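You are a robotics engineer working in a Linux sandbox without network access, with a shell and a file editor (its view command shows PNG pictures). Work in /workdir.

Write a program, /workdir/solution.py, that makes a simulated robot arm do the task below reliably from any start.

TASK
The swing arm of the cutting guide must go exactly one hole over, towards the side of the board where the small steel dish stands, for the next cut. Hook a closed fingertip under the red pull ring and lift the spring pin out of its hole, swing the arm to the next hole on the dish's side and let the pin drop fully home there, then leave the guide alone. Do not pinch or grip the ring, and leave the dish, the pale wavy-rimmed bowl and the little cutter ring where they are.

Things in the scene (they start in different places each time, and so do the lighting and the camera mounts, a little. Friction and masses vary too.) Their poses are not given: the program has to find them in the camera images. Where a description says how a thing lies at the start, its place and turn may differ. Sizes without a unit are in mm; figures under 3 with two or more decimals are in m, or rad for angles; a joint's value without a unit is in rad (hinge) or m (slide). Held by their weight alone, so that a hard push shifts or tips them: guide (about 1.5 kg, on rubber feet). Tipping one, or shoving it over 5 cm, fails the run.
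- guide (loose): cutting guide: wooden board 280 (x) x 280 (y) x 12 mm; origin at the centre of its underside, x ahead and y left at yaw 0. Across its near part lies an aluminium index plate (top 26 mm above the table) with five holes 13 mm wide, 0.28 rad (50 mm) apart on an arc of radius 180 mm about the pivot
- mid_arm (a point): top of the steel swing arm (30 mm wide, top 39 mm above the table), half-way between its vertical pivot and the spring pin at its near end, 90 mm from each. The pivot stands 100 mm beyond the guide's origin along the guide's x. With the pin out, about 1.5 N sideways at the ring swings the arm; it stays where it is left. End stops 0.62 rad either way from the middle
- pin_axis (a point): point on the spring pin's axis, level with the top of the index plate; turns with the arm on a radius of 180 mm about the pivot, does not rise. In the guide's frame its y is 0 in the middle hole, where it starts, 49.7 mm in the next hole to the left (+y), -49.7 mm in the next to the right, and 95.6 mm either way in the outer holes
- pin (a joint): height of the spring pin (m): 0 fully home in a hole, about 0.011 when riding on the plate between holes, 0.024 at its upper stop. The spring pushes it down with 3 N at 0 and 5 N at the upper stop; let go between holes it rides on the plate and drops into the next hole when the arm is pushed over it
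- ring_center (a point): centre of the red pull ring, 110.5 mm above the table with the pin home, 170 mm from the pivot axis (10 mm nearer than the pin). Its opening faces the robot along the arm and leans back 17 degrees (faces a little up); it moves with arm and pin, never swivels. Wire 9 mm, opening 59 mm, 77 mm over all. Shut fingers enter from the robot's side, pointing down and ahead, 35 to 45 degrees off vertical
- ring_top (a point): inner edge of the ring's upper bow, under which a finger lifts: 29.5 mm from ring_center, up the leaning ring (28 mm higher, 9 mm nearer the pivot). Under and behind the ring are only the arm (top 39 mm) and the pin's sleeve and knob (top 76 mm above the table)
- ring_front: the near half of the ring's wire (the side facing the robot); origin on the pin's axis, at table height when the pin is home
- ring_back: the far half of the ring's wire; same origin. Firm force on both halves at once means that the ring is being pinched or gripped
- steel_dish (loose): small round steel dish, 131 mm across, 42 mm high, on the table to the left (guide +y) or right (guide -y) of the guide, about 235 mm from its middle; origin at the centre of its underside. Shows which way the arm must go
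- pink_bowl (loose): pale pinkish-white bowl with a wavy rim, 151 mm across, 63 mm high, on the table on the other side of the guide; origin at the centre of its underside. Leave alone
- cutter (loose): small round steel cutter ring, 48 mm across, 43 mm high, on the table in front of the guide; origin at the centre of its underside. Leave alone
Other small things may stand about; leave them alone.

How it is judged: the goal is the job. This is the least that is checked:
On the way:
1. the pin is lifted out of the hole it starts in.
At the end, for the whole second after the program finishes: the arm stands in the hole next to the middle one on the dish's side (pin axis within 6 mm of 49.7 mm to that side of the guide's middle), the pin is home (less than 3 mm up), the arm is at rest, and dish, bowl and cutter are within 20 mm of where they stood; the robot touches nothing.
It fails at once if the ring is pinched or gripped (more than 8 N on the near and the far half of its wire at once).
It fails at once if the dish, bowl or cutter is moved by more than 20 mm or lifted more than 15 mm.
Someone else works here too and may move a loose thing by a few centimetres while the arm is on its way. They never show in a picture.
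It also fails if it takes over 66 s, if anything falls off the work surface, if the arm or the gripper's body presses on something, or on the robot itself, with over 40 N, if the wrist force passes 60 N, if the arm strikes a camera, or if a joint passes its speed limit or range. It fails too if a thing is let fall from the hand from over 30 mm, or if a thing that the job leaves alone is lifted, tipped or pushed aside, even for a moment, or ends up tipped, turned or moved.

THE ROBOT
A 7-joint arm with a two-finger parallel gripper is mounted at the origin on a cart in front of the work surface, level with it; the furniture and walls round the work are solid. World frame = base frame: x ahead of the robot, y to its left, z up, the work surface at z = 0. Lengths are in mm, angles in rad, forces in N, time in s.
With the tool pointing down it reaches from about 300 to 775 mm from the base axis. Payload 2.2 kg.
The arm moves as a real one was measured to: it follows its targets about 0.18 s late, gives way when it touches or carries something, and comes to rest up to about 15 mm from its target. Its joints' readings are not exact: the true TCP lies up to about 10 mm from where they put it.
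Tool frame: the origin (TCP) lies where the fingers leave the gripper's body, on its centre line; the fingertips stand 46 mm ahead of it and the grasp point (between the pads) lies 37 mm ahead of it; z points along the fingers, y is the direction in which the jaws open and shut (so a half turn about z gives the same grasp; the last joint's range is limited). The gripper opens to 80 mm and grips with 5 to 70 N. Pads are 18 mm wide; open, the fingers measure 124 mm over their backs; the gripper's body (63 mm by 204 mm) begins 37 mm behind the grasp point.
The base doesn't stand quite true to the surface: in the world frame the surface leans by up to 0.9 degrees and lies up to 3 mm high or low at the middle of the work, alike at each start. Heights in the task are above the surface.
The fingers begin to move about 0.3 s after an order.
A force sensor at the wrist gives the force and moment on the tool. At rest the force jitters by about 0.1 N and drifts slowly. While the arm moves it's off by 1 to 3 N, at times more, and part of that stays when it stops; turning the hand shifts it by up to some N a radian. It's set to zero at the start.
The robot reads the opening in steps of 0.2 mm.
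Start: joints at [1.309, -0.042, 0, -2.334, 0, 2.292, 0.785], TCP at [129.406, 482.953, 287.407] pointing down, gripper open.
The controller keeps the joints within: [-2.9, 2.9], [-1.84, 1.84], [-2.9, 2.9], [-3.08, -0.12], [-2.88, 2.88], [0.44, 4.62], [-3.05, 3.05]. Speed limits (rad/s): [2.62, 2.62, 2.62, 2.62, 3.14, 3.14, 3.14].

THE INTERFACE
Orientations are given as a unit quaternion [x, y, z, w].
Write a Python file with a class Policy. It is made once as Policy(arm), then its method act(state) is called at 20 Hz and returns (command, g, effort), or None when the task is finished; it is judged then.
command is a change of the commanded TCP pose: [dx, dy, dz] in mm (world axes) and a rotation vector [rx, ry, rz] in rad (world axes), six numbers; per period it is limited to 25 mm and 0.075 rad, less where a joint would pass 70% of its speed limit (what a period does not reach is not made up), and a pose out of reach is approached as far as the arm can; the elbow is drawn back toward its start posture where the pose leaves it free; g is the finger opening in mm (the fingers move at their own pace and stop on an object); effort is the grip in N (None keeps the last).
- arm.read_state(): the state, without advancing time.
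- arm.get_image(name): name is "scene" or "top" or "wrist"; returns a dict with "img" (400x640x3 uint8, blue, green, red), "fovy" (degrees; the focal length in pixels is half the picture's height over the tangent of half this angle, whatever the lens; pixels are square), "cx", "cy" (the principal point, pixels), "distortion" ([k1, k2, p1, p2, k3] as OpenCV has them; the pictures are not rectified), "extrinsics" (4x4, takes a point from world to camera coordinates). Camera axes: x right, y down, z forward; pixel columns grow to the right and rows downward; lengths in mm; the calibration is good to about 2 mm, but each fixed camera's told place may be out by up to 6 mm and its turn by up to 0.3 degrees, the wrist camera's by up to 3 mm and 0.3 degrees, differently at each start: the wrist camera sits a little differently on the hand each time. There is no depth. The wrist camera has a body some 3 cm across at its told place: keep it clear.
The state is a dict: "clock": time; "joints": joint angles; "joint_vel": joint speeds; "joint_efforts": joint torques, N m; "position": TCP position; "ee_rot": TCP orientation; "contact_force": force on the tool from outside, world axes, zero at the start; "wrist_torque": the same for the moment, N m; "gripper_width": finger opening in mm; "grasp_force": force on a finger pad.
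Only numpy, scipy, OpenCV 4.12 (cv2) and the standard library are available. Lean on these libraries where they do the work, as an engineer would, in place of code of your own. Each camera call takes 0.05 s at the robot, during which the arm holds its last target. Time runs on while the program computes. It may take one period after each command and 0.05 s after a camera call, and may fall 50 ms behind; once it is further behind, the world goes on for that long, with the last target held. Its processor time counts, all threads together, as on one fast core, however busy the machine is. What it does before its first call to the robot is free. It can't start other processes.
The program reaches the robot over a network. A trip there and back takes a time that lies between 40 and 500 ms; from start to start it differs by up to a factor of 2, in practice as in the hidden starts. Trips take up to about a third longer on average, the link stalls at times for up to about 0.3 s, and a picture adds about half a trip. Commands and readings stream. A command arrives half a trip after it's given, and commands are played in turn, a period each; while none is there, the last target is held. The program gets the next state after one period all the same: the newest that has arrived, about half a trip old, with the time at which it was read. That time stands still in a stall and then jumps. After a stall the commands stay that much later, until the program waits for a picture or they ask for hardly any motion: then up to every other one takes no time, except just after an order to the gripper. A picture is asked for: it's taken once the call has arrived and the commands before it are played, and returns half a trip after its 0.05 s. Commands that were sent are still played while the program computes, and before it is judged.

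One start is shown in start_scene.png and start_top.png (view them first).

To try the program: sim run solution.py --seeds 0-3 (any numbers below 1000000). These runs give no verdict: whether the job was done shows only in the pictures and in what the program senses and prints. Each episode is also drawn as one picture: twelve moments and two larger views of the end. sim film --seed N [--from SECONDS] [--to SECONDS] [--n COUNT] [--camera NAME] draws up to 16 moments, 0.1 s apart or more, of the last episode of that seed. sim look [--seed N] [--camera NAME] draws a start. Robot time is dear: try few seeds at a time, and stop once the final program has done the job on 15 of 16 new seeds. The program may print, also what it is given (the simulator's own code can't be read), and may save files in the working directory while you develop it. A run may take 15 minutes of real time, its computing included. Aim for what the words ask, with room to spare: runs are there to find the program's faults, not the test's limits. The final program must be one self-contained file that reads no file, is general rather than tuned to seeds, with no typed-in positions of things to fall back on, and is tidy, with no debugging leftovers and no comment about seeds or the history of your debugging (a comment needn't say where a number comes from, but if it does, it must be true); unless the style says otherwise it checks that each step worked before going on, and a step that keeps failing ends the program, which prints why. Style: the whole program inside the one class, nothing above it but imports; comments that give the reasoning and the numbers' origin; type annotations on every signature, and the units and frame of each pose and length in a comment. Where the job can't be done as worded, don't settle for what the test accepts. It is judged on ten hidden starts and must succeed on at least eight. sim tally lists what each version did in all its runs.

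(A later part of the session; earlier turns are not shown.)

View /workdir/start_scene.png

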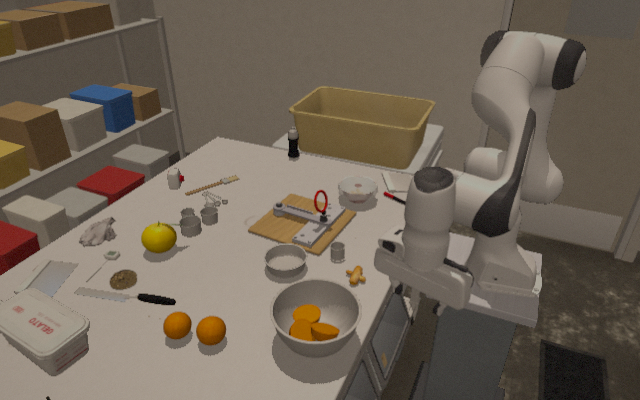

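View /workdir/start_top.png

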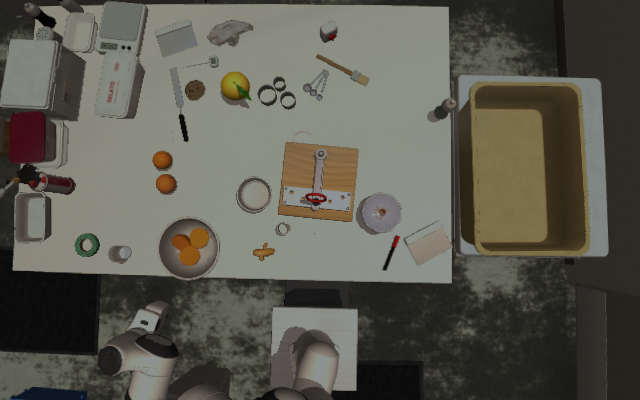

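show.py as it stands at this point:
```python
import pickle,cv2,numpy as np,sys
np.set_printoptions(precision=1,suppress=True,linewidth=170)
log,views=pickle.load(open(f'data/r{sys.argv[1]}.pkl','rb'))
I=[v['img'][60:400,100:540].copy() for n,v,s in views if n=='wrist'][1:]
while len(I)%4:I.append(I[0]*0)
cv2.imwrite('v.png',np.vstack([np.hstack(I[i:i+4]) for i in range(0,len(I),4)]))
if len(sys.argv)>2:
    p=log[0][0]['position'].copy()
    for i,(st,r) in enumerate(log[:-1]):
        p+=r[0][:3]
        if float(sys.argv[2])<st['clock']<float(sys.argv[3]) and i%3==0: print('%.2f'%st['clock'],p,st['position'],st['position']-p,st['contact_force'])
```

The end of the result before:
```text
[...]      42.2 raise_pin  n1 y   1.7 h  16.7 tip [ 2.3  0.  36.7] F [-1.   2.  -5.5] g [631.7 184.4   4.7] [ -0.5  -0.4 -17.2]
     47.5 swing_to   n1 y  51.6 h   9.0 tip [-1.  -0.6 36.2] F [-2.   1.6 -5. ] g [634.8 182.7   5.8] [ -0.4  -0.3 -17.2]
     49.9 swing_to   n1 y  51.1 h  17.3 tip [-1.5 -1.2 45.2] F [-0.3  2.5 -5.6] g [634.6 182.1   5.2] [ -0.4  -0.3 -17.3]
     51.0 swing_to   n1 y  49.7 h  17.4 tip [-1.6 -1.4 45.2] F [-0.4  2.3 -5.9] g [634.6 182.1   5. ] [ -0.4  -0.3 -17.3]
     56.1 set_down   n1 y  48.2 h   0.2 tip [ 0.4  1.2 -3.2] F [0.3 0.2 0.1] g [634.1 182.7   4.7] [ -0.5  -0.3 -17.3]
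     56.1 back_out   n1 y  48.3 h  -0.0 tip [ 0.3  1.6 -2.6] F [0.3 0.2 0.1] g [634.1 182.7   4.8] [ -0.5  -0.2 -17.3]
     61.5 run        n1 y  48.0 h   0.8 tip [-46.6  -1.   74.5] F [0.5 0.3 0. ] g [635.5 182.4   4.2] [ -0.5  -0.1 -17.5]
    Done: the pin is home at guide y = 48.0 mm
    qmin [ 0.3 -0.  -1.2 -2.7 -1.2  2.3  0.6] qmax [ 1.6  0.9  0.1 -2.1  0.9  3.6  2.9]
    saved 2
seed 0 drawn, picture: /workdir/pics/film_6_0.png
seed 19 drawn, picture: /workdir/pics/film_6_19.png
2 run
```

```bash
cd /workdir; cat > tr.py <<'E'
import pickle,cv2,numpy as np,sys
from scipy.spatial.transform import Rotation as R
np.set_printoptions(precision=1,suppress=True,linewidth=200)
log,views=pickle.load(open(f'data/r{sys.argv[1]}.pkl','rb'))
p=log[0][0]['position'].copy();r=R.from_quat(log[0][0]['ee_rot']);F0=None
for i,(st,c) in enumerate(log[:-1]):
    p+=c[0][:3];r=R.from_rotvec(c[0][3:])*r
    if float(sys.argv[2])<st['clock']<float(sys.argv[3]) and i%4==0:
        m=R.from_quat(st['ee_rot']);left=-m.apply([0,1,0]);left[2]=0;fw=np.cross(left,[0,0,1]);B=np.array([fw,left,[0,0,1]])
        tip=st['position']+m.apply([0,0,37])
        if F0 is None:F0=st['contact_force']
        print('%.2f'%st['clock'],'tip',tip,'ypr',m.as_euler('ZYX',degrees=True)%360-[0,360,180],'cmd-act',B@(p+r.apply([0,0,37])-tip),B@(r*m.inv()).as_rotvec(degrees=True),'F',B@(st['contact_force']-F0),'q',np.array2string(st['joints'],precision=2))
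E
python3 tr.py 2 12.4 22; echo; python3 tr.py 2 37.3 56;python3 show.py 2
```

View /workdir/v.png

View /workdir/pics/film_6_19.png

```text
12.44 tip [537.7 149.6 115.4] ypr [351.3 -42.7  -1. ] cmd-act [ 8.4  1.8 -3.2] [ 0.8 -0.2 -0.5] F [0. 0. 0.] q [ 0.97  0.55 -0.47 -2.46  0.67  3.59  0.88]
12.78 tip [539.4 148.1 114.7] ypr [351.1 -42.6  -0.8] cmd-act [ 6.1  3.3 -2.2] [ 0.7 -0.3 -0.5] F [-0.2 -0.4 -0.4] q [ 0.97  0.56 -0.48 -2.46  0.64  3.59  0.9 ]
12.97 tip [539.8 147.8 114.6] ypr [351.1 -42.6  -0.8] cmd-act [ 5.   3.9 -0.6] [ 0.6 -0.4 -0.4] F [-0.2 -0.2 -0.1] q [ 0.98  0.56 -0.48 -2.46  0.64  3.59  0.91]
13.18 tip [540.4 148.1 115.7] ypr [351.  -42.6  -0.7] cmd-act [3.7 3.5 0.3] [ 0.6 -0.3 -0.4] F [ 0.2  0.  -0.3] q [ 0.99  0.56 -0.49 -2.46  0.63  3.58  0.92]
13.38 tip [540.9 149.4 117.5] ypr [351.1 -42.7  -0.7] cmd-act [2.6 1.7 1.2] [ 0.6 -0.2 -0.4] F [-0.5 -0.   0.2] q [ 1.    0.56 -0.51 -2.46  0.63  3.58  0.93]
13.57 tip [541.6 149.9 119.3] ypr [351.1 -42.8  -0.8] cmd-act [0.9 0.5 2.7] [ 0.6 -0.1 -0.5] F [-0.4 -0.6 -0.5] q [ 1.02  0.56 -0.52 -2.46  0.62  3.57  0.93]
13.78 tip [542.  150.  120.5] ypr [351.2 -42.7  -1. ] cmd-act [-0.8 -0.2  5.8] [ 0.7 -0.2 -0.4] F [-0.8 -0.6 -1.7] q [ 1.03  0.56 -0.54 -2.46  0.62  3.56  0.94]
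13.97 tip [541.6 149.7 121.8] ypr [351.3 -42.6  -1.3] cmd-act [-1.5 -0.3  9.7] [ 1.  -0.3 -0.4] F [-1.  -0.6 -2.2] q [ 1.05  0.56 -0.56 -2.46  0.62  3.55  0.94]
14.18 tip [541.  149.6 124. ] ypr [351.6 -42.7  -1.6] cmd-act [-1.8 -0.3 13. ] [ 1.4 -0.2 -0.3] F [-1.  -0.2 -3. ] q [ 1.07  0.56 -0.58 -2.46  0.62  3.55  0.94]
14.38 tip [540.3 149.6 125.9] ypr [351.8 -42.7  -1.9] cmd-act [-1.7 -0.5 17.1] [ 1.8 -0.2 -0.3] F [-1.2 -0.4 -3.5] q [ 1.1   0.56 -0.6  -2.47  0.62  3.54  0.95]
14.57 tip [539.6 149.7 128.7] ypr [351.9 -42.6  -2.1] cmd-act [-1.3 -0.7 20. ] [ 2.2 -0.2 -0.3] F [-1.2 -0.  -4.8] q [ 1.12  0.55 -0.62 -2.47  0.62  3.53  0.95]
14.78 tip [539.3 149.7 134. ] ypr [351.6 -42.6  -1.8] cmd-act [-1.4 -1.  18.2] [ 2.2 -0.2 -0.2] F [-1.4 -0.2 -4.2] q [ 1.14  0.54 -0.65 -2.48  0.62  3.52  0.95]
14.97 tip [538.6 150.1 138.8] ypr [351.2 -42.5  -1.4] cmd-act [-0.6 -1.6 15.8] [ 1.9 -0.4 -0. ] F [-0.8  0.7 -4.6] q [ 1.16  0.53 -0.66 -2.48  0.62  3.51  0.95]
15.18 tip [538.2 150.2 140.8] ypr [351.1 -42.5  -1.2] cmd-act [ 0.  -2.  15.3] [ 1.8 -0.4  0. ] F [-0.9  1.  -5.4] q [ 1.16  0.52 -0.67 -2.49  0.62  3.51  0.95]
15.38 tip [538.1 150.1 142.5] ypr [351.3 -42.5  -1.3] cmd-act [ 0.2 -2.1 14.7] [ 2.  -0.5 -0.1] F [-0.9  0.7 -5.3] q [ 1.17  0.52 -0.68 -2.49  0.62  3.5   0.95]
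15.57 tip [538.1 150.1 143.9] ypr [351.4 -42.5  -1.2] cmd-act [ 0.4 -2.5 13.6] [ 2.  -0.5 -0.2] F [-0.7  0.8 -5.7] q [ 1.17  0.52 -0.69 -2.49  0.61  3.5   0.95]
15.78 tip [538.  150.1 144.8] ypr [351.4 -42.5  -1.1] cmd-act [ 0.6 -2.8 12.9] [ 2.  -0.5 -0.3] F [-0.6  0.9 -5.7] q [ 1.18  0.51 -0.69 -2.49  0.6   3.5   0.96]
15.97 tip [538.  150.1 145.2] ypr [351.4 -42.5  -1. ] cmd-act [ 0.7 -3.1 12.6] [ 1.9 -0.6 -0.4] F [-0.8  1.  -5.6] q [ 1.18  0.51 -0.69 -2.49  0.6   3.5   0.96]
16.18 tip [538.  150.  145.3] ypr [351.3 -42.5  -1. ] cmd-act [ 0.9 -3.3 12.7] [ 1.9 -0.6 -0.4] F [-1.   1.3 -5.6] q [ 1.18  0.51 -0.7  -2.5   0.59  3.5   0.97]
16.61 tip [538.  149.4 145.3] ypr [351.2 -42.5  -0.9] cmd-act [ 0.9 -2.7 12.7] [ 1.9 -0.6 -0.4] F [-0.9  1.4 -5.7] q [ 1.18  0.51 -0.7  -2.5   0.58  3.5   0.98]
16.82 tip [538.  149.3 145.4] ypr [351.2 -42.5  -0.9] cmd-act [ 0.8 -1.8 12.4] [ 1.9 -0.6 -0.6] F [-1.2  1.1 -5.8] q [ 1.18  0.51 -0.7  -2.5   0.58  3.5   0.98]
17.01 tip [537.9 149.4 146. ] ypr [351.  -42.5  -0.8] cmd-act [ 1.  -0.5 11.5] [ 1.8 -0.6 -0.9] F [-0.9  0.7 -5.8] q [ 1.19  0.51 -0.71 -2.5   0.58  3.5   0.98]
17.21 tip [537.4 149.6 146.6] ypr [350.7 -42.3  -0.7] cmd-act [ 1.7  1.6 10.4] [ 1.7 -0.8 -1.4] F [-0.8  0.1 -5.7] q [ 1.2   0.51 -0.72 -2.5   0.58  3.49  0.99]
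17.41 tip [536.7 150.1 147.5] ypr [350.3 -42.1  -0.6] cmd-act [3.1 4.4 8.8] [ 1.5 -1.2 -1.9] F [-1.4 -0.9 -6.2] q [ 1.22  0.51 -0.74 -2.5   0.58  3.48  1.  ]
17.61 tip [535.9 150.7 148.6] ypr [349.6 -41.7  -0.3] cmd-act [5.  8.1 6.4] [ 1.3 -1.8 -2.4] F [-0.3 -1.6 -6.4] q [ 1.24  0.51 -0.76 -2.5   0.59  3.46  1.01]
17.81 tip [533.9 151.2 148.1] ypr [348.6 -41.6  -0.3] cmd-act [ 8.6 13.4  6. ] [ 1.2 -2.1 -2.5] F [ 0.4 -1.7 -5.5] q [ 1.28  0.53 -0.78 -2.5   0.6   3.44  1.02]
18.02 tip [532.1 153.6 146. ] ypr [347.5 -41.6  -0.5] cmd-act [13.4 17.6  8.4] [ 1.3 -2.4 -2.5] F [-0.4 -2.  -4.5] q [ 1.32  0.55 -0.82 -2.5   0.62  3.42  1.05]
18.21 tip [533.6 156.6 145.4] ypr [346.4 -41.7  -0.6] cmd-act [13.9 20.2  9.1] [ 1.3 -2.5 -2.4] F [-2.2 -3.6 -3.3] q [ 1.37  0.58 -0.85 -2.48  0.64  3.4   1.08]
18.42 tip [536.7 160.6 145.5] ypr [345.1 -41.8  -0.6] cmd-act [12.6 21.5  9.1] [ 1.3 -2.5 -2.3] F [-1.5 -4.1 -3.7] q [ 1.41  0.62 -0.89 -2.47  0.64  3.36  1.12]
18.61 tip [539.9 165.3 145.6] ypr [343.9 -42.   -0.6] cmd-act [10.8 20.9  9.2] [ 1.3 -2.5 -2.3] F [-0.9 -4.5 -3.5] q [ 1.45  0.65 -0.92 -2.45  0.64  3.33  1.16]
18.82 tip [542.6 169.9 145.7] ypr [342.4 -42.3  -0.5] cmd-act [ 9.  20.1  9.1] [ 1.2 -2.3 -2. ] F [-1.1 -4.  -3.7] q [ 1.48  0.69 -0.95 -2.43  0.64  3.3   1.21]
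19.02 tip [544.3 173.5 145.7] ypr [340.8 -42.5  -0.3] cmd-act [ 7.9 20.5  9.2] [ 1.1 -2.1 -1.6] F [-0.4 -4.  -3.9] q [ 1.52  0.73 -0.98 -2.42  0.64  3.26  1.26]
19.21 tip [545.8 177.1 145.8] ypr [339.6 -42.6  -0.2] cmd-act [ 7.  20.3  9.3] [ 0.9 -2.  -1.4] F [-0.1 -4.3 -3.8] q [ 1.54  0.75 -1.   -2.41  0.63  3.23  1.31]
19.41 tip [547.4 180.9 145.8] ypr [338.6 -42.7  -0.3] cmd-act [ 6.1 19.3  9.4] [ 0.9 -1.9 -1.3] F [-0.6 -4.  -3.1] q [ 1.56  0.78 -1.03 -2.4   0.6   3.21  1.36]
19.61 tip [548.7 183.9 145.9] ypr [337.8 -42.7  -0.4] cmd-act [ 5.4 18.8  9.5] [ 0.9 -1.9 -1.2] F [-0.4 -3.9 -3.2] q [ 1.58  0.8  -1.04 -2.39  0.57  3.18  1.41]
19.81 tip [549.7 186.6 145.9] ypr [337.  -42.7  -0.4] cmd-act [ 4.9 18.2  9.6] [ 1.  -1.8 -1. ] F [-0.4 -4.8 -3.6] q [ 1.59  0.81 -1.06 -2.38  0.54  3.16  1.46]
20.01 tip [550.6 189.  146. ] ypr [336.3 -42.7  -0.5] cmd-act [ 4.5 17.4  9.7] [ 1.  -1.8 -0.8] F [ 0.1 -4.6 -3.1] q [ 1.6   0.82 -1.07 -2.37  0.51  3.14  1.5 ]
20.21 tip [551.3 190.8 146. ] ypr [335.7 -42.8  -0.5] cmd-act [ 4.1 16.5  9.8] [ 1.  -1.7 -0.6] F [ 0.3 -4.  -3.7] q [ 1.6   0.83 -1.08 -2.37  0.48  3.13  1.54]
20.41 tip [551.7 191.9 146. ] ypr [335.3 -42.8  -0.6] cmd-act [ 3.9 15.9 10. ] [ 1.  -1.7 -0.4] F [-0.1 -4.1 -3.3] q [ 1.61  0.83 -1.08 -2.37  0.46  3.12  1.57]
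20.61 tip [551.9 192.5 146. ] ypr [335.1 -42.8  -0.7] cmd-act [ 3.5 15.8 10.2] [ 1.1 -1.6 -0.1] F [-0.8 -4.5 -3.9] q [ 1.61  0.83 -1.09 -2.37  0.43  3.12  1.6 ]
20.81 tip [552.2 193.  145.9] ypr [335.  -42.9  -0.8] cmd-act [ 3.2 15.4 10.4] [ 1.2 -1.5 -0.1] F [-0.1 -4.7 -3.8] q [ 1.61  0.83 -1.09 -2.37  0.4   3.11  1.63]
21.31 tip [552.6 193.9 145.9] ypr [335.  -43.1  -0.9] cmd-act [ 3.1 14.8 10.5] [ 1.3 -1.3 -0.1] F [-0.2 -4.8 -3.6] q [ 1.61  0.83 -1.1  -2.37  0.35  3.11  1.67]
21.51 tip [552.7 194.  145.8] ypr [334.9 -43.1  -1. ] cmd-act [ 2.8 15.6 10.9] [ 1.4 -1.2 -0.3] F [-0.4 -5.  -3.3] q [ 1.61  0.83 -1.1  -2.37  0.34  3.11  1.69]
21.71 tip [552.7 194.  145.7] ypr [334.7 -43.2  -1. ] cmd-act [ 2.4 17.4 11.5] [ 1.4 -1.2 -0.5] F [-0.6 -5.  -3.2] q [ 1.61  0.83 -1.1  -2.37  0.31  3.11  1.71]
21.91 tip [552.8 194.8 145.8] ypr [334.2 -43.1  -1. ] cmd-act [ 2.1 19.1 12.1] [ 1.4 -1.2 -0.7] F [ 0.2 -5.  -3.6] q [ 1.61  0.83 -1.11 -2.36  0.29  3.1   1.74]

37.55 tip [568.3 205.9 112.9] ypr [342.8 -42.   -0.9] cmd-act [ 0.  -1.9  0.7] [ 0.2 -0.6  0.8] F [0. 0. 0.] q [ 1.34  0.76 -1.04 -2.25 -0.8   3.23  2.53]
37.75 tip [568.  205.8 112.8] ypr [342.8 -42.   -0.9] cmd-act [ 0.4 -1.4  2. ] [ 0.2 -0.6  0.8] F [-0.2 -0.2 -0.2] q [ 1.35  0.76 -1.04 -2.26 -0.78  3.23  2.51]
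37.95 tip [568.5 205.9 113.9] ypr [342.7 -42.   -0.9] cmd-act [-0.3 -1.6  2.4] [ 0.2 -0.6  0.9] F [ 0.1 -0.3 -0.4] q [ 1.35  0.76 -1.04 -2.26 -0.73  3.23  2.47]
38.15 tip [568.7 206.1 115. ] ypr [342.8 -42.   -1. ] cmd-act [-0.5 -1.9  3.7] [ 0.2 -0.5  0.8] F [ 0.1 -0.2 -0. ] q [ 1.36  0.76 -1.04 -2.27 -0.69  3.23  2.43]
38.35 tip [568.7 206.4 116.1] ypr [342.8 -42.   -1. ] cmd-act [-0.5 -2.2  6. ] [ 0.3 -0.5  0.8] F [-0.1  0.3 -0.4] q [ 1.37  0.76 -1.04 -2.28 -0.65  3.23  2.39]
38.55 tip [569.3 206.4 118.1] ypr [342.9 -42.1  -1.1] cmd-act [-1.6 -2.5  7.9] [ 0.4 -0.4  0.8] F [-0.2 -0.1 -0.3] q [ 1.37  0.76 -1.04 -2.28 -0.61  3.23  2.36]
38.75 tip [570.  206.2 120.8] ypr [343.  -42.3  -1.2] cmd-act [-3.  -2.6  9.5] [ 0.6 -0.1  0.7] F [-0.1 -0.2 -0.1] q [ 1.38  0.76 -1.04 -2.29 -0.57  3.23  2.32]
38.96 tip [570.6 206.3 123.8] ypr [343.2 -42.5  -1.3] cmd-act [-4.4 -3.1 10.9] [0.7 0.3 0.6] F [-0.8 -0.4 -0. ] q [ 1.39  0.76 -1.05 -2.29 -0.53  3.23  2.29]
39.16 tip [570.4 206.5 126.7] ypr [343.3 -42.7  -1.3] cmd-act [-4.9 -3.5 12.6] [0.8 0.6 0.5] F [-0.2 -0.6 -0.9] q [ 1.4   0.76 -1.05 -2.3  -0.5   3.23  2.25]
39.35 tip [569.  207.1 129.6] ypr [343.2 -42.5  -1.1] cmd-act [-3.4 -3.8 14.3] [0.7 0.6 0.2] F [-0.5 -0.2 -2. ] q [ 1.41  0.75 -1.06 -2.31 -0.47  3.23  2.22]
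39.55 tip [567.2 207.4 132. ] ypr [343.2 -42.3  -0.9] cmd-act [-1.  -3.8 16.1] [ 0.5  0.4 -0. ] F [-0.4  0.1 -3.5] q [ 1.42  0.74 -1.06 -2.32 -0.45  3.23  2.19]
39.76 tip [566.2 207.5 134.3] ypr [343.2 -42.1  -0.8] cmd-act [ 0.9 -3.6 17.7] [ 0.4  0.3 -0.2] F [-0.5  0.6 -4.7] q [ 1.42  0.73 -1.06 -2.33 -0.42  3.23  2.17]
39.95 tip [566.3 207.6 137.5] ypr [343.1 -42.1  -0.8] cmd-act [ 1.7 -3.9 17. ] [ 0.4  0.2 -0.1] F [-1.   0.4 -4.9] q [ 1.43  0.72 -1.06 -2.33 -0.4   3.22  2.14]
40.15 tip [566.3 207.5 140.6] ypr [343.  -42.   -0.9] cmd-act [ 2.4 -3.9 14.9] [ 0.5  0.1 -0.1] F [-1.5  0.3 -4.7] q [ 1.43  0.71 -1.06 -2.33 -0.38  3.21  2.12]
40.35 tip [566.5 207.5 142.4] ypr [342.8 -41.9  -0.8] cmd-act [ 2.9 -4.  14.1] [ 0.4  0.1 -0.1] F [-1.8  0.6 -4.6] q [ 1.44  0.71 -1.06 -2.33 -0.35  3.21  2.1 ]
40.56 tip [566.6 207.5 143.2] ypr [342.8 -41.9  -0.8] cmd-act [ 3.5 -4.1 13.8] [ 0.4  0.1 -0.1] F [-2.1  0.6 -4.9] q [ 1.44  0.71 -1.06 -2.33 -0.33  3.21  2.08]
40.88 tip [566.7 207.4 144.1] ypr [342.8 -41.9  -0.8] cmd-act [ 3.6 -4.2 13.3] [ 0.4  0.1 -0. ] F [-2.2  0.9 -5. ] q [ 1.44  0.71 -1.06 -2.34 -0.31  3.2   2.06]
41.08 tip [566.7 207.4 144.5] ypr [342.8 -41.9  -0.8] cmd-act [ 3.5 -4.2 14.5] [ 0.4  0.1 -0. ] F [-2.6  0.8 -5.2] q [ 1.45  0.71 -1.06 -2.34 -0.3   3.2   2.05]
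41.27 tip [566.7 207.5 145.1] ypr [342.8 -41.9  -0.8] cmd-act [ 3.4 -4.3 16. ] [ 0.4  0.1 -0. ] F [-2.5  0.6 -5.3] q [ 1.45  0.71 -1.06 -2.34 -0.28  3.2   2.04]
41.48 tip [566.8 207.5 146.1] ypr [342.8 -41.9  -0.9] cmd-act [ 3.4 -4.4 17.4] [0.5 0.  0. ] F [-2.1  0.6 -5.3] q [ 1.45  0.71 -1.06 -2.34 -0.27  3.2   2.02]
41.67 tip [566.7 207.5 148.2] ypr [342.8 -41.9  -0.9] cmd-act [ 3.3 -4.4 16.7] [0.5 0.  0.1] F [-2.5  1.  -5.5] q [ 1.46  0.7  -1.07 -2.34 -0.25  3.2   2.01]
41.88 tip [566.7 207.5 150.3] ypr [342.7 -41.9  -0.9] cmd-act [ 3.3 -4.5 14.7] [0.5 0.  0.1] F [-2.1  0.7 -5.4] q [ 1.46  0.7  -1.07 -2.34 -0.24  3.19  1.99]
42.08 tip [566.7 207.5 151. ] ypr [342.7 -41.9  -0.9] cmd-act [ 3.3 -4.4 14.5] [0.5 0.  0.1] F [-1.7  1.  -5.7] q [ 1.46  0.7  -1.07 -2.34 -0.23  3.19  1.98]
42.41 tip [566.7 207.5 151.7] ypr [342.7 -41.9  -0.8] cmd-act [ 3.2 -4.3 13.7] [ 0.5  0.  -0. ] F [-1.7  1.  -5.6] q [ 1.47  0.7  -1.07 -2.34 -0.21  3.19  1.96]
42.60 tip [566.7 207.5 152. ] ypr [342.7 -41.9  -0.8] cmd-act [ 3.2 -3.4 13.3] [ 0.5  0.  -0.3] F [-1.8  1.1 -5.8] q [ 1.47  0.7  -1.07 -2.34 -0.2   3.19  1.96]
42.81 tip [566.5 207.5 152.3] ypr [342.3 -41.8  -0.7] cmd-act [ 3.5 -1.7 12.7] [ 0.4 -0.1 -0.5] F [-1.5  1.1 -5.6] q [ 1.47  0.7  -1.07 -2.34 -0.19  3.19  1.95]
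43.01 tip [565.9 207.5 152.2] ypr [341.8 -41.7  -0.7] cmd-act [ 4.5  1.3 12.5] [ 0.4 -0.3 -0.7] F [-0.7  0.9 -5.8] q [ 1.48  0.7  -1.07 -2.34 -0.17  3.18  1.95]
43.20 tip [564.7 207.5 151.5] ypr [341.2 -41.5  -0.7] cmd-act [ 6.4  5.8 13.2] [ 0.4 -0.6 -0.9] F [-0.7 -0.  -5.3] q [ 1.48  0.7  -1.07 -2.34 -0.16  3.17  1.95]
43.40 tip [563.4 207.8 150.9] ypr [340.4 -41.2  -0.7] cmd-act [ 8.9 11.4 14.2] [ 0.4 -1.1 -1.1] F [-0.8 -0.6 -4.9] q [ 1.49  0.7  -1.07 -2.34 -0.14  3.15  1.95]
43.60 tip [563.7 208.6 151.2] ypr [339.7 -40.9  -1. ] cmd-act [ 9.8 17.  13.9] [ 0.7 -1.7 -1.2] F [-1.6 -1.7 -4.6] q [ 1.49  0.7  -1.07 -2.34 -0.13  3.13  1.95]
43.80 tip [565.2 212.2 153.1] ypr [339.2 -40.6  -1.2] cmd-act [10.6 19.1 11.3] [ 0.9 -2.2 -1.7] F [-1.3 -1.6 -5.3] q [ 1.5   0.7  -1.07 -2.32 -0.12  3.1   1.95]
44.00 tip [567.3 216.9 154.4] ypr [338.9 -40.7  -1.6] cmd-act [11.3 19.3  8.8] [ 1.4 -2.5 -2.5] F [-2.6 -2.  -5.5] q [ 1.5   0.71 -1.07 -2.3  -0.11  3.07  1.95]
44.20 tip [569.3 221.6 153.5] ypr [337.7 -41.   -1.7] cmd-act [11.4 19.3  9.3] [ 1.6 -2.5 -2.7] F [-2.9 -1.7 -4.7] q [ 1.51  0.73 -1.07 -2.28 -0.1   3.05  1.97]
44.40 tip [571.7 226.4 152.1] ypr [336.2 -41.3  -1.5] cmd-act [11.  18.4 10.7] [ 1.6 -2.3 -2.7] F [-3.  -3.  -3.9] q [ 1.51  0.74 -1.07 -2.26 -0.1   3.02  2.  ]
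44.61 tip [574.3 230.6 152.3] ypr [334.6 -41.6  -1.3] cmd-act [10.1 17.4 10.2] [ 1.6 -2.1 -2.5] F [-3.4 -2.5 -4.6] q [ 1.51  0.76 -1.07 -2.24 -0.1   2.99  2.04]
44.80 tip [576.2 234.1 152.3] ypr [333.2 -41.7  -1.1] cmd-act [ 9.8 17.  10.1] [ 1.5 -2.  -2.4] F [-3.  -2.6 -4. ] q [ 1.51  0.77 -1.06 -2.22 -0.1   2.97  2.06]
45.00 tip [578.  237.5 152.4] ypr [331.7 -41.8  -0.8] cmd-act [10.5 16.5  9.8] [ 1.3 -1.9 -2.1] F [-2.  -1.8 -4.3] q [ 1.51  0.77 -1.06 -2.2  -0.1   2.94  2.09]
45.20 tip [579.7 240.7 152.5] ypr [330.4 -42.   -0.7] cmd-act [10.6 15.4  9.4] [ 1.2 -1.8 -1.8] F [-2.3 -2.2 -4.8] q [ 1.51  0.78 -1.06 -2.18 -0.1   2.92  2.11]
45.41 tip [581.3 243.3 152.5] ypr [329.2 -42.1  -0.5] cmd-act [11.1 14.6  9.2] [ 1.1 -1.6 -1.4] F [-1.1 -2.  -4.6] q [ 1.51  0.79 -1.06 -2.17 -0.1   2.89  2.13]
45.60 tip [582.7 245.3 152.2] ypr [328.5 -42.2  -0.5] cmd-act [11.2 13.7  9.5] [ 1.1 -1.5 -1.2] F [-2.1 -1.9 -5.1] q [ 1.51  0.79 -1.05 -2.15 -0.12  2.88  2.15]
45.80 tip [584.  247.1 151.1] ypr [328.  -42.2  -0.5] cmd-act [11.4 12.2 11. ] [ 1.1 -1.5 -1. ] F [-2.4 -1.9 -4.9] q [ 1.5   0.79 -1.04 -2.14 -0.13  2.86  2.18]
46.00 tip [585.  248.5 150.3] ypr [327.7 -42.3  -0.6] cmd-act [11.3 10.5 12.4] [ 1.2 -1.3 -0.7] F [-3.3 -2.6 -4.8] q [ 1.49  0.79 -1.04 -2.13 -0.15  2.85  2.2 ]
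46.20 tip [585.7 249.4 149.7] ypr [327.6 -42.5  -0.7] cmd-act [11.1  9.  13.9] [ 1.3 -0.9 -0.6] F [-3.6 -2.  -4.5] q [ 1.48  0.79 -1.03 -2.12 -0.17  2.85  2.22]
46.40 tip [586.3 249.8 149. ] ypr [327.6 -42.8  -0.8] cmd-act [10.8  7.8 15.8] [ 1.4 -0.5 -0.7] F [-3.8 -1.6 -4.9] q [ 1.48  0.79 -1.03 -2.12 -0.19  2.84  2.24]
46.60 tip [587.5 249.6 148.9] ypr [327.6 -43.   -0.9] cmd-act [ 9.6  6.6 16.9] [ 1.5 -0.  -0.7] F [-3.5 -1.6 -4.6] q [ 1.47  0.79 -1.02 -2.12 -0.21  2.84  2.25]
46.80 tip [587.6 249.5 149.5] ypr [327.5 -42.9  -0.9] cmd-act [ 9.1  5.9 17.2] [ 1.6  0.1 -0.7] F [-3.5 -1.3 -4.8] q [ 1.47  0.78 -1.02 -2.11 -0.23  2.84  2.26]
47.00 tip [587.6 249.4 150.8] ypr [327.4 -42.7  -0.8] cmd-act [ 8.9  5.4 16.1] [ 1.5  0.  -0.8] F [-3.4 -0.8 -5.4] q [ 1.46  0.77 -1.01 -2.11 -0.25  2.83  2.28]
47.20 tip [587.5 249.4 151.7] ypr [327.3 -42.5  -0.6] cmd-act [ 8.7  4.9 15.2] [ 1.4 -0.1 -0.8] F [-3.  -0.7 -5. ] q [ 1.45  0.76 -1.01 -2.11 -0.27  2.83  2.29]
47.41 tip [587.5 249.3 151.9] ypr [327.2 -42.3  -0.5] cmd-act [ 8.5  4.4 15.1] [ 1.3 -0.1 -0.9] F [-2.9 -0.4 -5.1] q [ 1.44  0.75 -1.   -2.11 -0.29  2.83  2.3 ]
47.73 tip [587.4 249.2 152.1] ypr [327.1 -42.2  -0.5] cmd-act [ 8.5  4.4 15.6] [ 1.2 -0.3 -0.8] F [-2.7 -0.2 -4.9] q [ 1.43  0.74 -0.99 -2.11 -0.32  2.83  2.32]
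47.92 tip [587.3 249.1 152.3] ypr [327.2 -42.2  -0.5] cmd-act [ 8.5  4.  17.3] [ 1.2 -0.3 -0.7] F [-2.7 -0.2 -4.9] q [ 1.43  0.73 -0.99 -2.11 -0.33  2.82  2.33]
48.13 tip [587.3 249.1 153.5] ypr [327.3 -42.3  -0.5] cmd-act [ 8.4  3.4 18.5] [ 1.3 -0.2 -0.6] F [-2.6 -0.5 -5.3] q [ 1.42  0.72 -0.98 -2.11 -0.35  2.82  2.34]
48.33 tip [587.3 249.1 155.4] ypr [327.4 -42.3  -0.6] cmd-act [ 8.4  2.7 18.5] [ 1.3 -0.2 -0.6] F [-2.9 -0.7 -5.6] q [ 1.42  0.71 -0.98 -2.11 -0.37  2.82  2.35]
48.52 tip [587.3 249.  157.5] ypr [327.6 -42.3  -0.6] cmd-act [ 8.3  2.1 17.3] [ 1.3 -0.2 -0.6] F [-3.3 -0.6 -5.6] q [ 1.41  0.7  -0.98 -2.11 -0.39  2.81  2.36]
48.73 tip [587.3 248.9 158.9] ypr [327.7 -42.3  -0.6] cmd-act [ 8.2  1.6 16.2] [ 1.3 -0.2 -0.7] F [-3.  -0.2 -5.6] q [ 1.41  0.69 -0.97 -2.11 -0.41  2.81  2.37]
48.92 tip [587.3 248.9 159.3] ypr [327.7 -42.3  -0.5] cmd-act [ 8.1  1.1 16.2] [ 1.3 -0.2 -0.8] F [-2.7  0.  -5.7] q [ 1.4   0.68 -0.97 -2.11 -0.43  2.81  2.38]
49.12 tip [587.1 248.8 159.6] ypr [327.7 -42.3  -0.4] cmd-act [ 8.2  0.7 16.1] [ 1.2 -0.2 -0.8] F [-2.5  0.2 -5.8] q [ 1.4   0.68 -0.96 -2.11 -0.44  2.81  2.39]
49.33 tip [587.  248.7 160. ] ypr [327.7 -42.3  -0.4] cmd-act [ 8.2  0.4 15.9] [ 1.2 -0.3 -0.9] F [-2.5  0.7 -5.8] q [ 1.39  0.67 -0.96 -2.11 -0.46  2.81  2.4 ]
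49.52 tip [586.8 248.6 160.2] ypr [327.7 -42.2  -0.3] cmd-act [ 8.4  0.1 15.7] [ 1.1 -0.3 -1. ] F [-2.3  1.  -6. ] q [ 1.38  0.66 -0.95 -2.11 -0.48  2.8   2.41]
49.73 tip [586.6 248.5 160.3] ypr [327.7 -42.2  -0.3] cmd-act [ 8.6  0.  15.7] [ 1.  -0.4 -1.1] F [-2.   1.2 -5.8] q [ 1.38  0.66 -0.95 -2.11 -0.49  2.8   2.42]
49.92 tip [586.4 248.1 160.2] ypr [327.7 -42.2  -0.3] cmd-act [ 8.6  0.3 15.8] [ 1.  -0.4 -1.1] F [-1.9  1.4 -5.7] q [ 1.37  0.65 -0.94 -2.11 -0.51  2.8   2.43]
50.26 tip [586.  247.6 160.2] ypr [327.7 -42.1  -0.3] cmd-act [ 8.6  0.5 15.9] [ 1.  -0.5 -0.9] F [-1.8  1.4 -5.7] q [ 1.36  0.64 -0.93 -2.11 -0.52  2.8   2.44]
50.46 tip [585.9 247.4 160. ] ypr [327.9 -42.1  -0.4] cmd-act [ 8.6  0.3 16.2] [ 1.1 -0.5 -0.8] F [-2.   1.1 -5.7] q [ 1.35  0.64 -0.93 -2.11 -0.54  2.8   2.45]
50.66 tip [585.8 247.4 160.1] ypr [328.1 -42.1  -0.4] cmd-act [ 8.6  0.3 16.3] [ 1.1 -0.5 -1. ] F [-2.2  1.3 -5.8] q [ 1.35  0.63 -0.92 -2.11 -0.56  2.8   2.46]
50.86 tip [585.7 247.1 160. ] ypr [328.1 -42.1  -0.3] cmd-act [ 8.6  0.5 16.4] [ 1.1 -0.5 -1. ] F [-1.7  1.2 -5.9] q [ 1.34  0.63 -0.91 -2.11 -0.57  2.79  2.47]
51.19 tip [585.3 246.5 160. ] ypr [328.1 -42.   -0.3] cmd-act [ 8.6  1.2 16.1] [ 1.1 -0.6 -1. ] F [-1.7  1.5 -5.9] q [ 1.33  0.62 -0.9  -2.11 -0.59  2.79  2.48]
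51.39 tip [585.1 246.4 159.9] ypr [328.1 -42.   -0.3] cmd-act [ 8.7  1.5 15.2] [ 1.1 -0.7 -1.1] F [-1.3  1.3 -5.5] q [ 1.32  0.61 -0.9  -2.11 -0.6   2.79  2.49]
51.59 tip [585.1 246.2 159. ] ypr [328.1 -41.9  -0.3] cmd-act [ 8.7  1.9 14.8] [ 1.1 -0.7 -1. ] F [-1.8  1.3 -5.4] q [ 1.31  0.61 -0.89 -2.11 -0.61  2.79  2.5 ]
51.77 tip [585.1 246.2 157.9] ypr [328.  -41.9  -0.3] cmd-act [ 8.7  2.1 13.8] [ 1.1 -0.8 -1. ] F [-1.7  1.  -5.5] q [ 1.31  0.61 -0.88 -2.11 -0.62  2.78  2.51]
51.99 tip [585.1 246.2 156.2] ypr [328.  -41.9  -0.3] cmd-act [ 8.7  2.3 12.7] [ 1.1 -0.8 -1. ] F [-2.   1.3 -5.6] q [ 1.3   0.61 -0.87 -2.11 -0.64  2.78  2.52]
52.19 tip [585.1 246.2 155.6] ypr [328.  -41.9  -0.3] cmd-act [8.8 2.4 9.6] [ 1.1 -0.9 -1. ] F [-1.9  0.9 -5.3] q [ 1.29  0.61 -0.87 -2.11 -0.64  2.78  2.52]
52.39 tip [585.  246.2 153.8] ypr [328.  -41.9  -0.3] cmd-act [8.9 2.6 6.6] [ 1.1 -0.9 -0.9] F [-1.9  1.4 -5.1] q [ 1.29  0.61 -0.86 -2.1  -0.65  2.78  2.53]
52.59 tip [585.  246.2 151.6] ypr [327.9 -41.8  -0.3] cmd-act [9.  2.9 4. ] [ 1.1 -1.  -0.9] F [-1.4  1.4 -4.9] q [ 1.27  0.61 -0.85 -2.1  -0.66  2.78  2.54]
52.80 tip [584.8 246.1 148.9] ypr [327.8 -41.8  -0.2] cmd-act [9.3 3.4 1. ] [ 1.  -1.2 -0.8] F [-1.2  1.3 -4.6] q [ 1.26  0.61 -0.84 -2.1  -0.68  2.78  2.55]
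52.99 tip [584.4 245.8 146.3] ypr [327.8 -41.7  -0.2] cmd-act [ 9.6  4.4 -2.5] [ 1.  -1.3 -0.7] F [-1.4  1.9 -4.5] q [ 1.25  0.61 -0.83 -2.1  -0.69  2.78  2.56]
53.19 tip [584.2 245.7 144. ] ypr [327.7 -41.6  -0.1] cmd-act [10.   5.  -6.8] [ 0.9 -1.5 -0.6] F [-0.5  1.7 -3.7] q [ 1.24  0.61 -0.82 -2.1  -0.7   2.78  2.58]
53.39 tip [584.2 245.6 140.8] ypr [327.6 -41.6  -0.2] cmd-act [ 10.2   5.6 -10.2] [ 0.9 -1.6 -0.4] F [-1.1  1.6 -2.9] q [ 1.23  0.61 -0.81 -2.09 -0.71  2.78  2.59]
53.59 tip [584.9 245.5 138.5] ypr [327.5 -41.9  -0.2] cmd-act [  9.5   5.7 -14.8] [ 0.9 -1.4 -0.2] F [-1.9  0.5  0.9] q [ 1.23  0.62 -0.8  -2.09 -0.72  2.78  2.6 ]
53.80 tip [585.9 244.6 134.7] ypr [327.4 -42.1  -0.4] cmd-act [  7.6   6.4 -17.5] [ 1.1 -1.1  0.1] F [-0.7 -0.   0.6] q [ 1.22  0.63 -0.79 -2.09 -0.73  2.78  2.61]
53.99 tip [586.8 242.2 128.4] ypr [327.5 -42.3  -0.8] cmd-act [  4.1   9.1 -15.3] [ 1.5 -0.8  0.5] F [-0.7  0.2  0. ] q [ 1.21  0.64 -0.79 -2.08 -0.74  2.79  2.63]
54.19 tip [587.2 241.7 121. ] ypr [327.6 -42.4  -0.9] cmd-act [  1.9  10.4 -10. ] [ 1.7 -0.6  0.6] F [-0.4 -0.1 -0.1] q [ 1.2   0.66 -0.78 -2.07 -0.74  2.79  2.64]
54.39 tip [586.9 243.4 115.7] ypr [327.8 -42.4  -0.9] cmd-act [ 2.3  9.6 -4.9] [ 1.8 -0.5  0.6] F [ 0.   0.1 -0.1] q [ 1.2   0.67 -0.78 -2.07 -0.75  2.8   2.65]
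54.59 tip [586.5 245.6 113. ] ypr [327.9 -42.4  -0.7] cmd-act [ 3.7  7.8 -1.7] [ 1.7 -0.5  0.5] F [ 0.1  0.3 -0.3] q [ 1.2   0.68 -0.77 -2.07 -0.75  2.81  2.66]
54.80 tip [586.3 246.8 112.3] ypr [328.  -42.4  -0.6] cmd-act [ 4.5  6.5 -0.4] [ 1.7 -0.4  0.4] F [-0.  -0.2 -0.2] q [ 1.2   0.68 -0.77 -2.07 -0.76  2.81  2.66]
55.00 tip [586.6 247.  112.1] ypr [328.1 -42.4  -0.5] cmd-act [4.1 5.8 0.5] [ 1.7 -0.3  0.3] F [ 0.2 -0.1  0.2] q [ 1.19  0.68 -0.77 -2.06 -0.76  2.81  2.66]
55.19 tip [586.9 246.7 111.8] ypr [328.1 -42.4  -0.5] cmd-act [3.3 5.5 1.5] [ 1.7 -0.2  0.2] F [ 0.1 -0.1  0.2] q [ 1.19  0.68 -0.77 -2.06 -0.76  2.81  2.67]
55.39 tip [587.1 246.5 111.5] ypr [328.1 -42.4  -0.5] cmd-act [2.5 5.3 2.6] [ 1.7 -0.1  0.2] F [0.2 0.2 0.1] q [ 1.19  0.68 -0.76 -2.06 -0.77  2.81  2.67]
55.59 tip [587.2 246.4 111.3] ypr [328.2 -42.4  -0.5] cmd-act [2.  4.9 3.8] [ 1.8 -0.   0.1] F [0.1 0.  0.2] q [ 1.19  0.68 -0.76 -2.06 -0.77  2.81  2.67]
55.79 tip [587.2 246.6 111. ] ypr [328.2 -42.4  -0.5] cmd-act [1.5 4.4 5.1] [1.8 0.1 0.1] F [ 0.1 -0.   0.1] q [ 1.18  0.68 -0.76 -2.06 -0.78  2.81  2.67]
55.96 tip [587.3 246.6 110.8] ypr [328.2 -42.5  -0.5] cmd-act [0.9 3.8 6.4] [1.8 0.2 0. ] F [ 0.2 -0.  -0. ] q [ 1.18  0.68 -0.76 -2.06 -0.78  2.81  2.68]
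```

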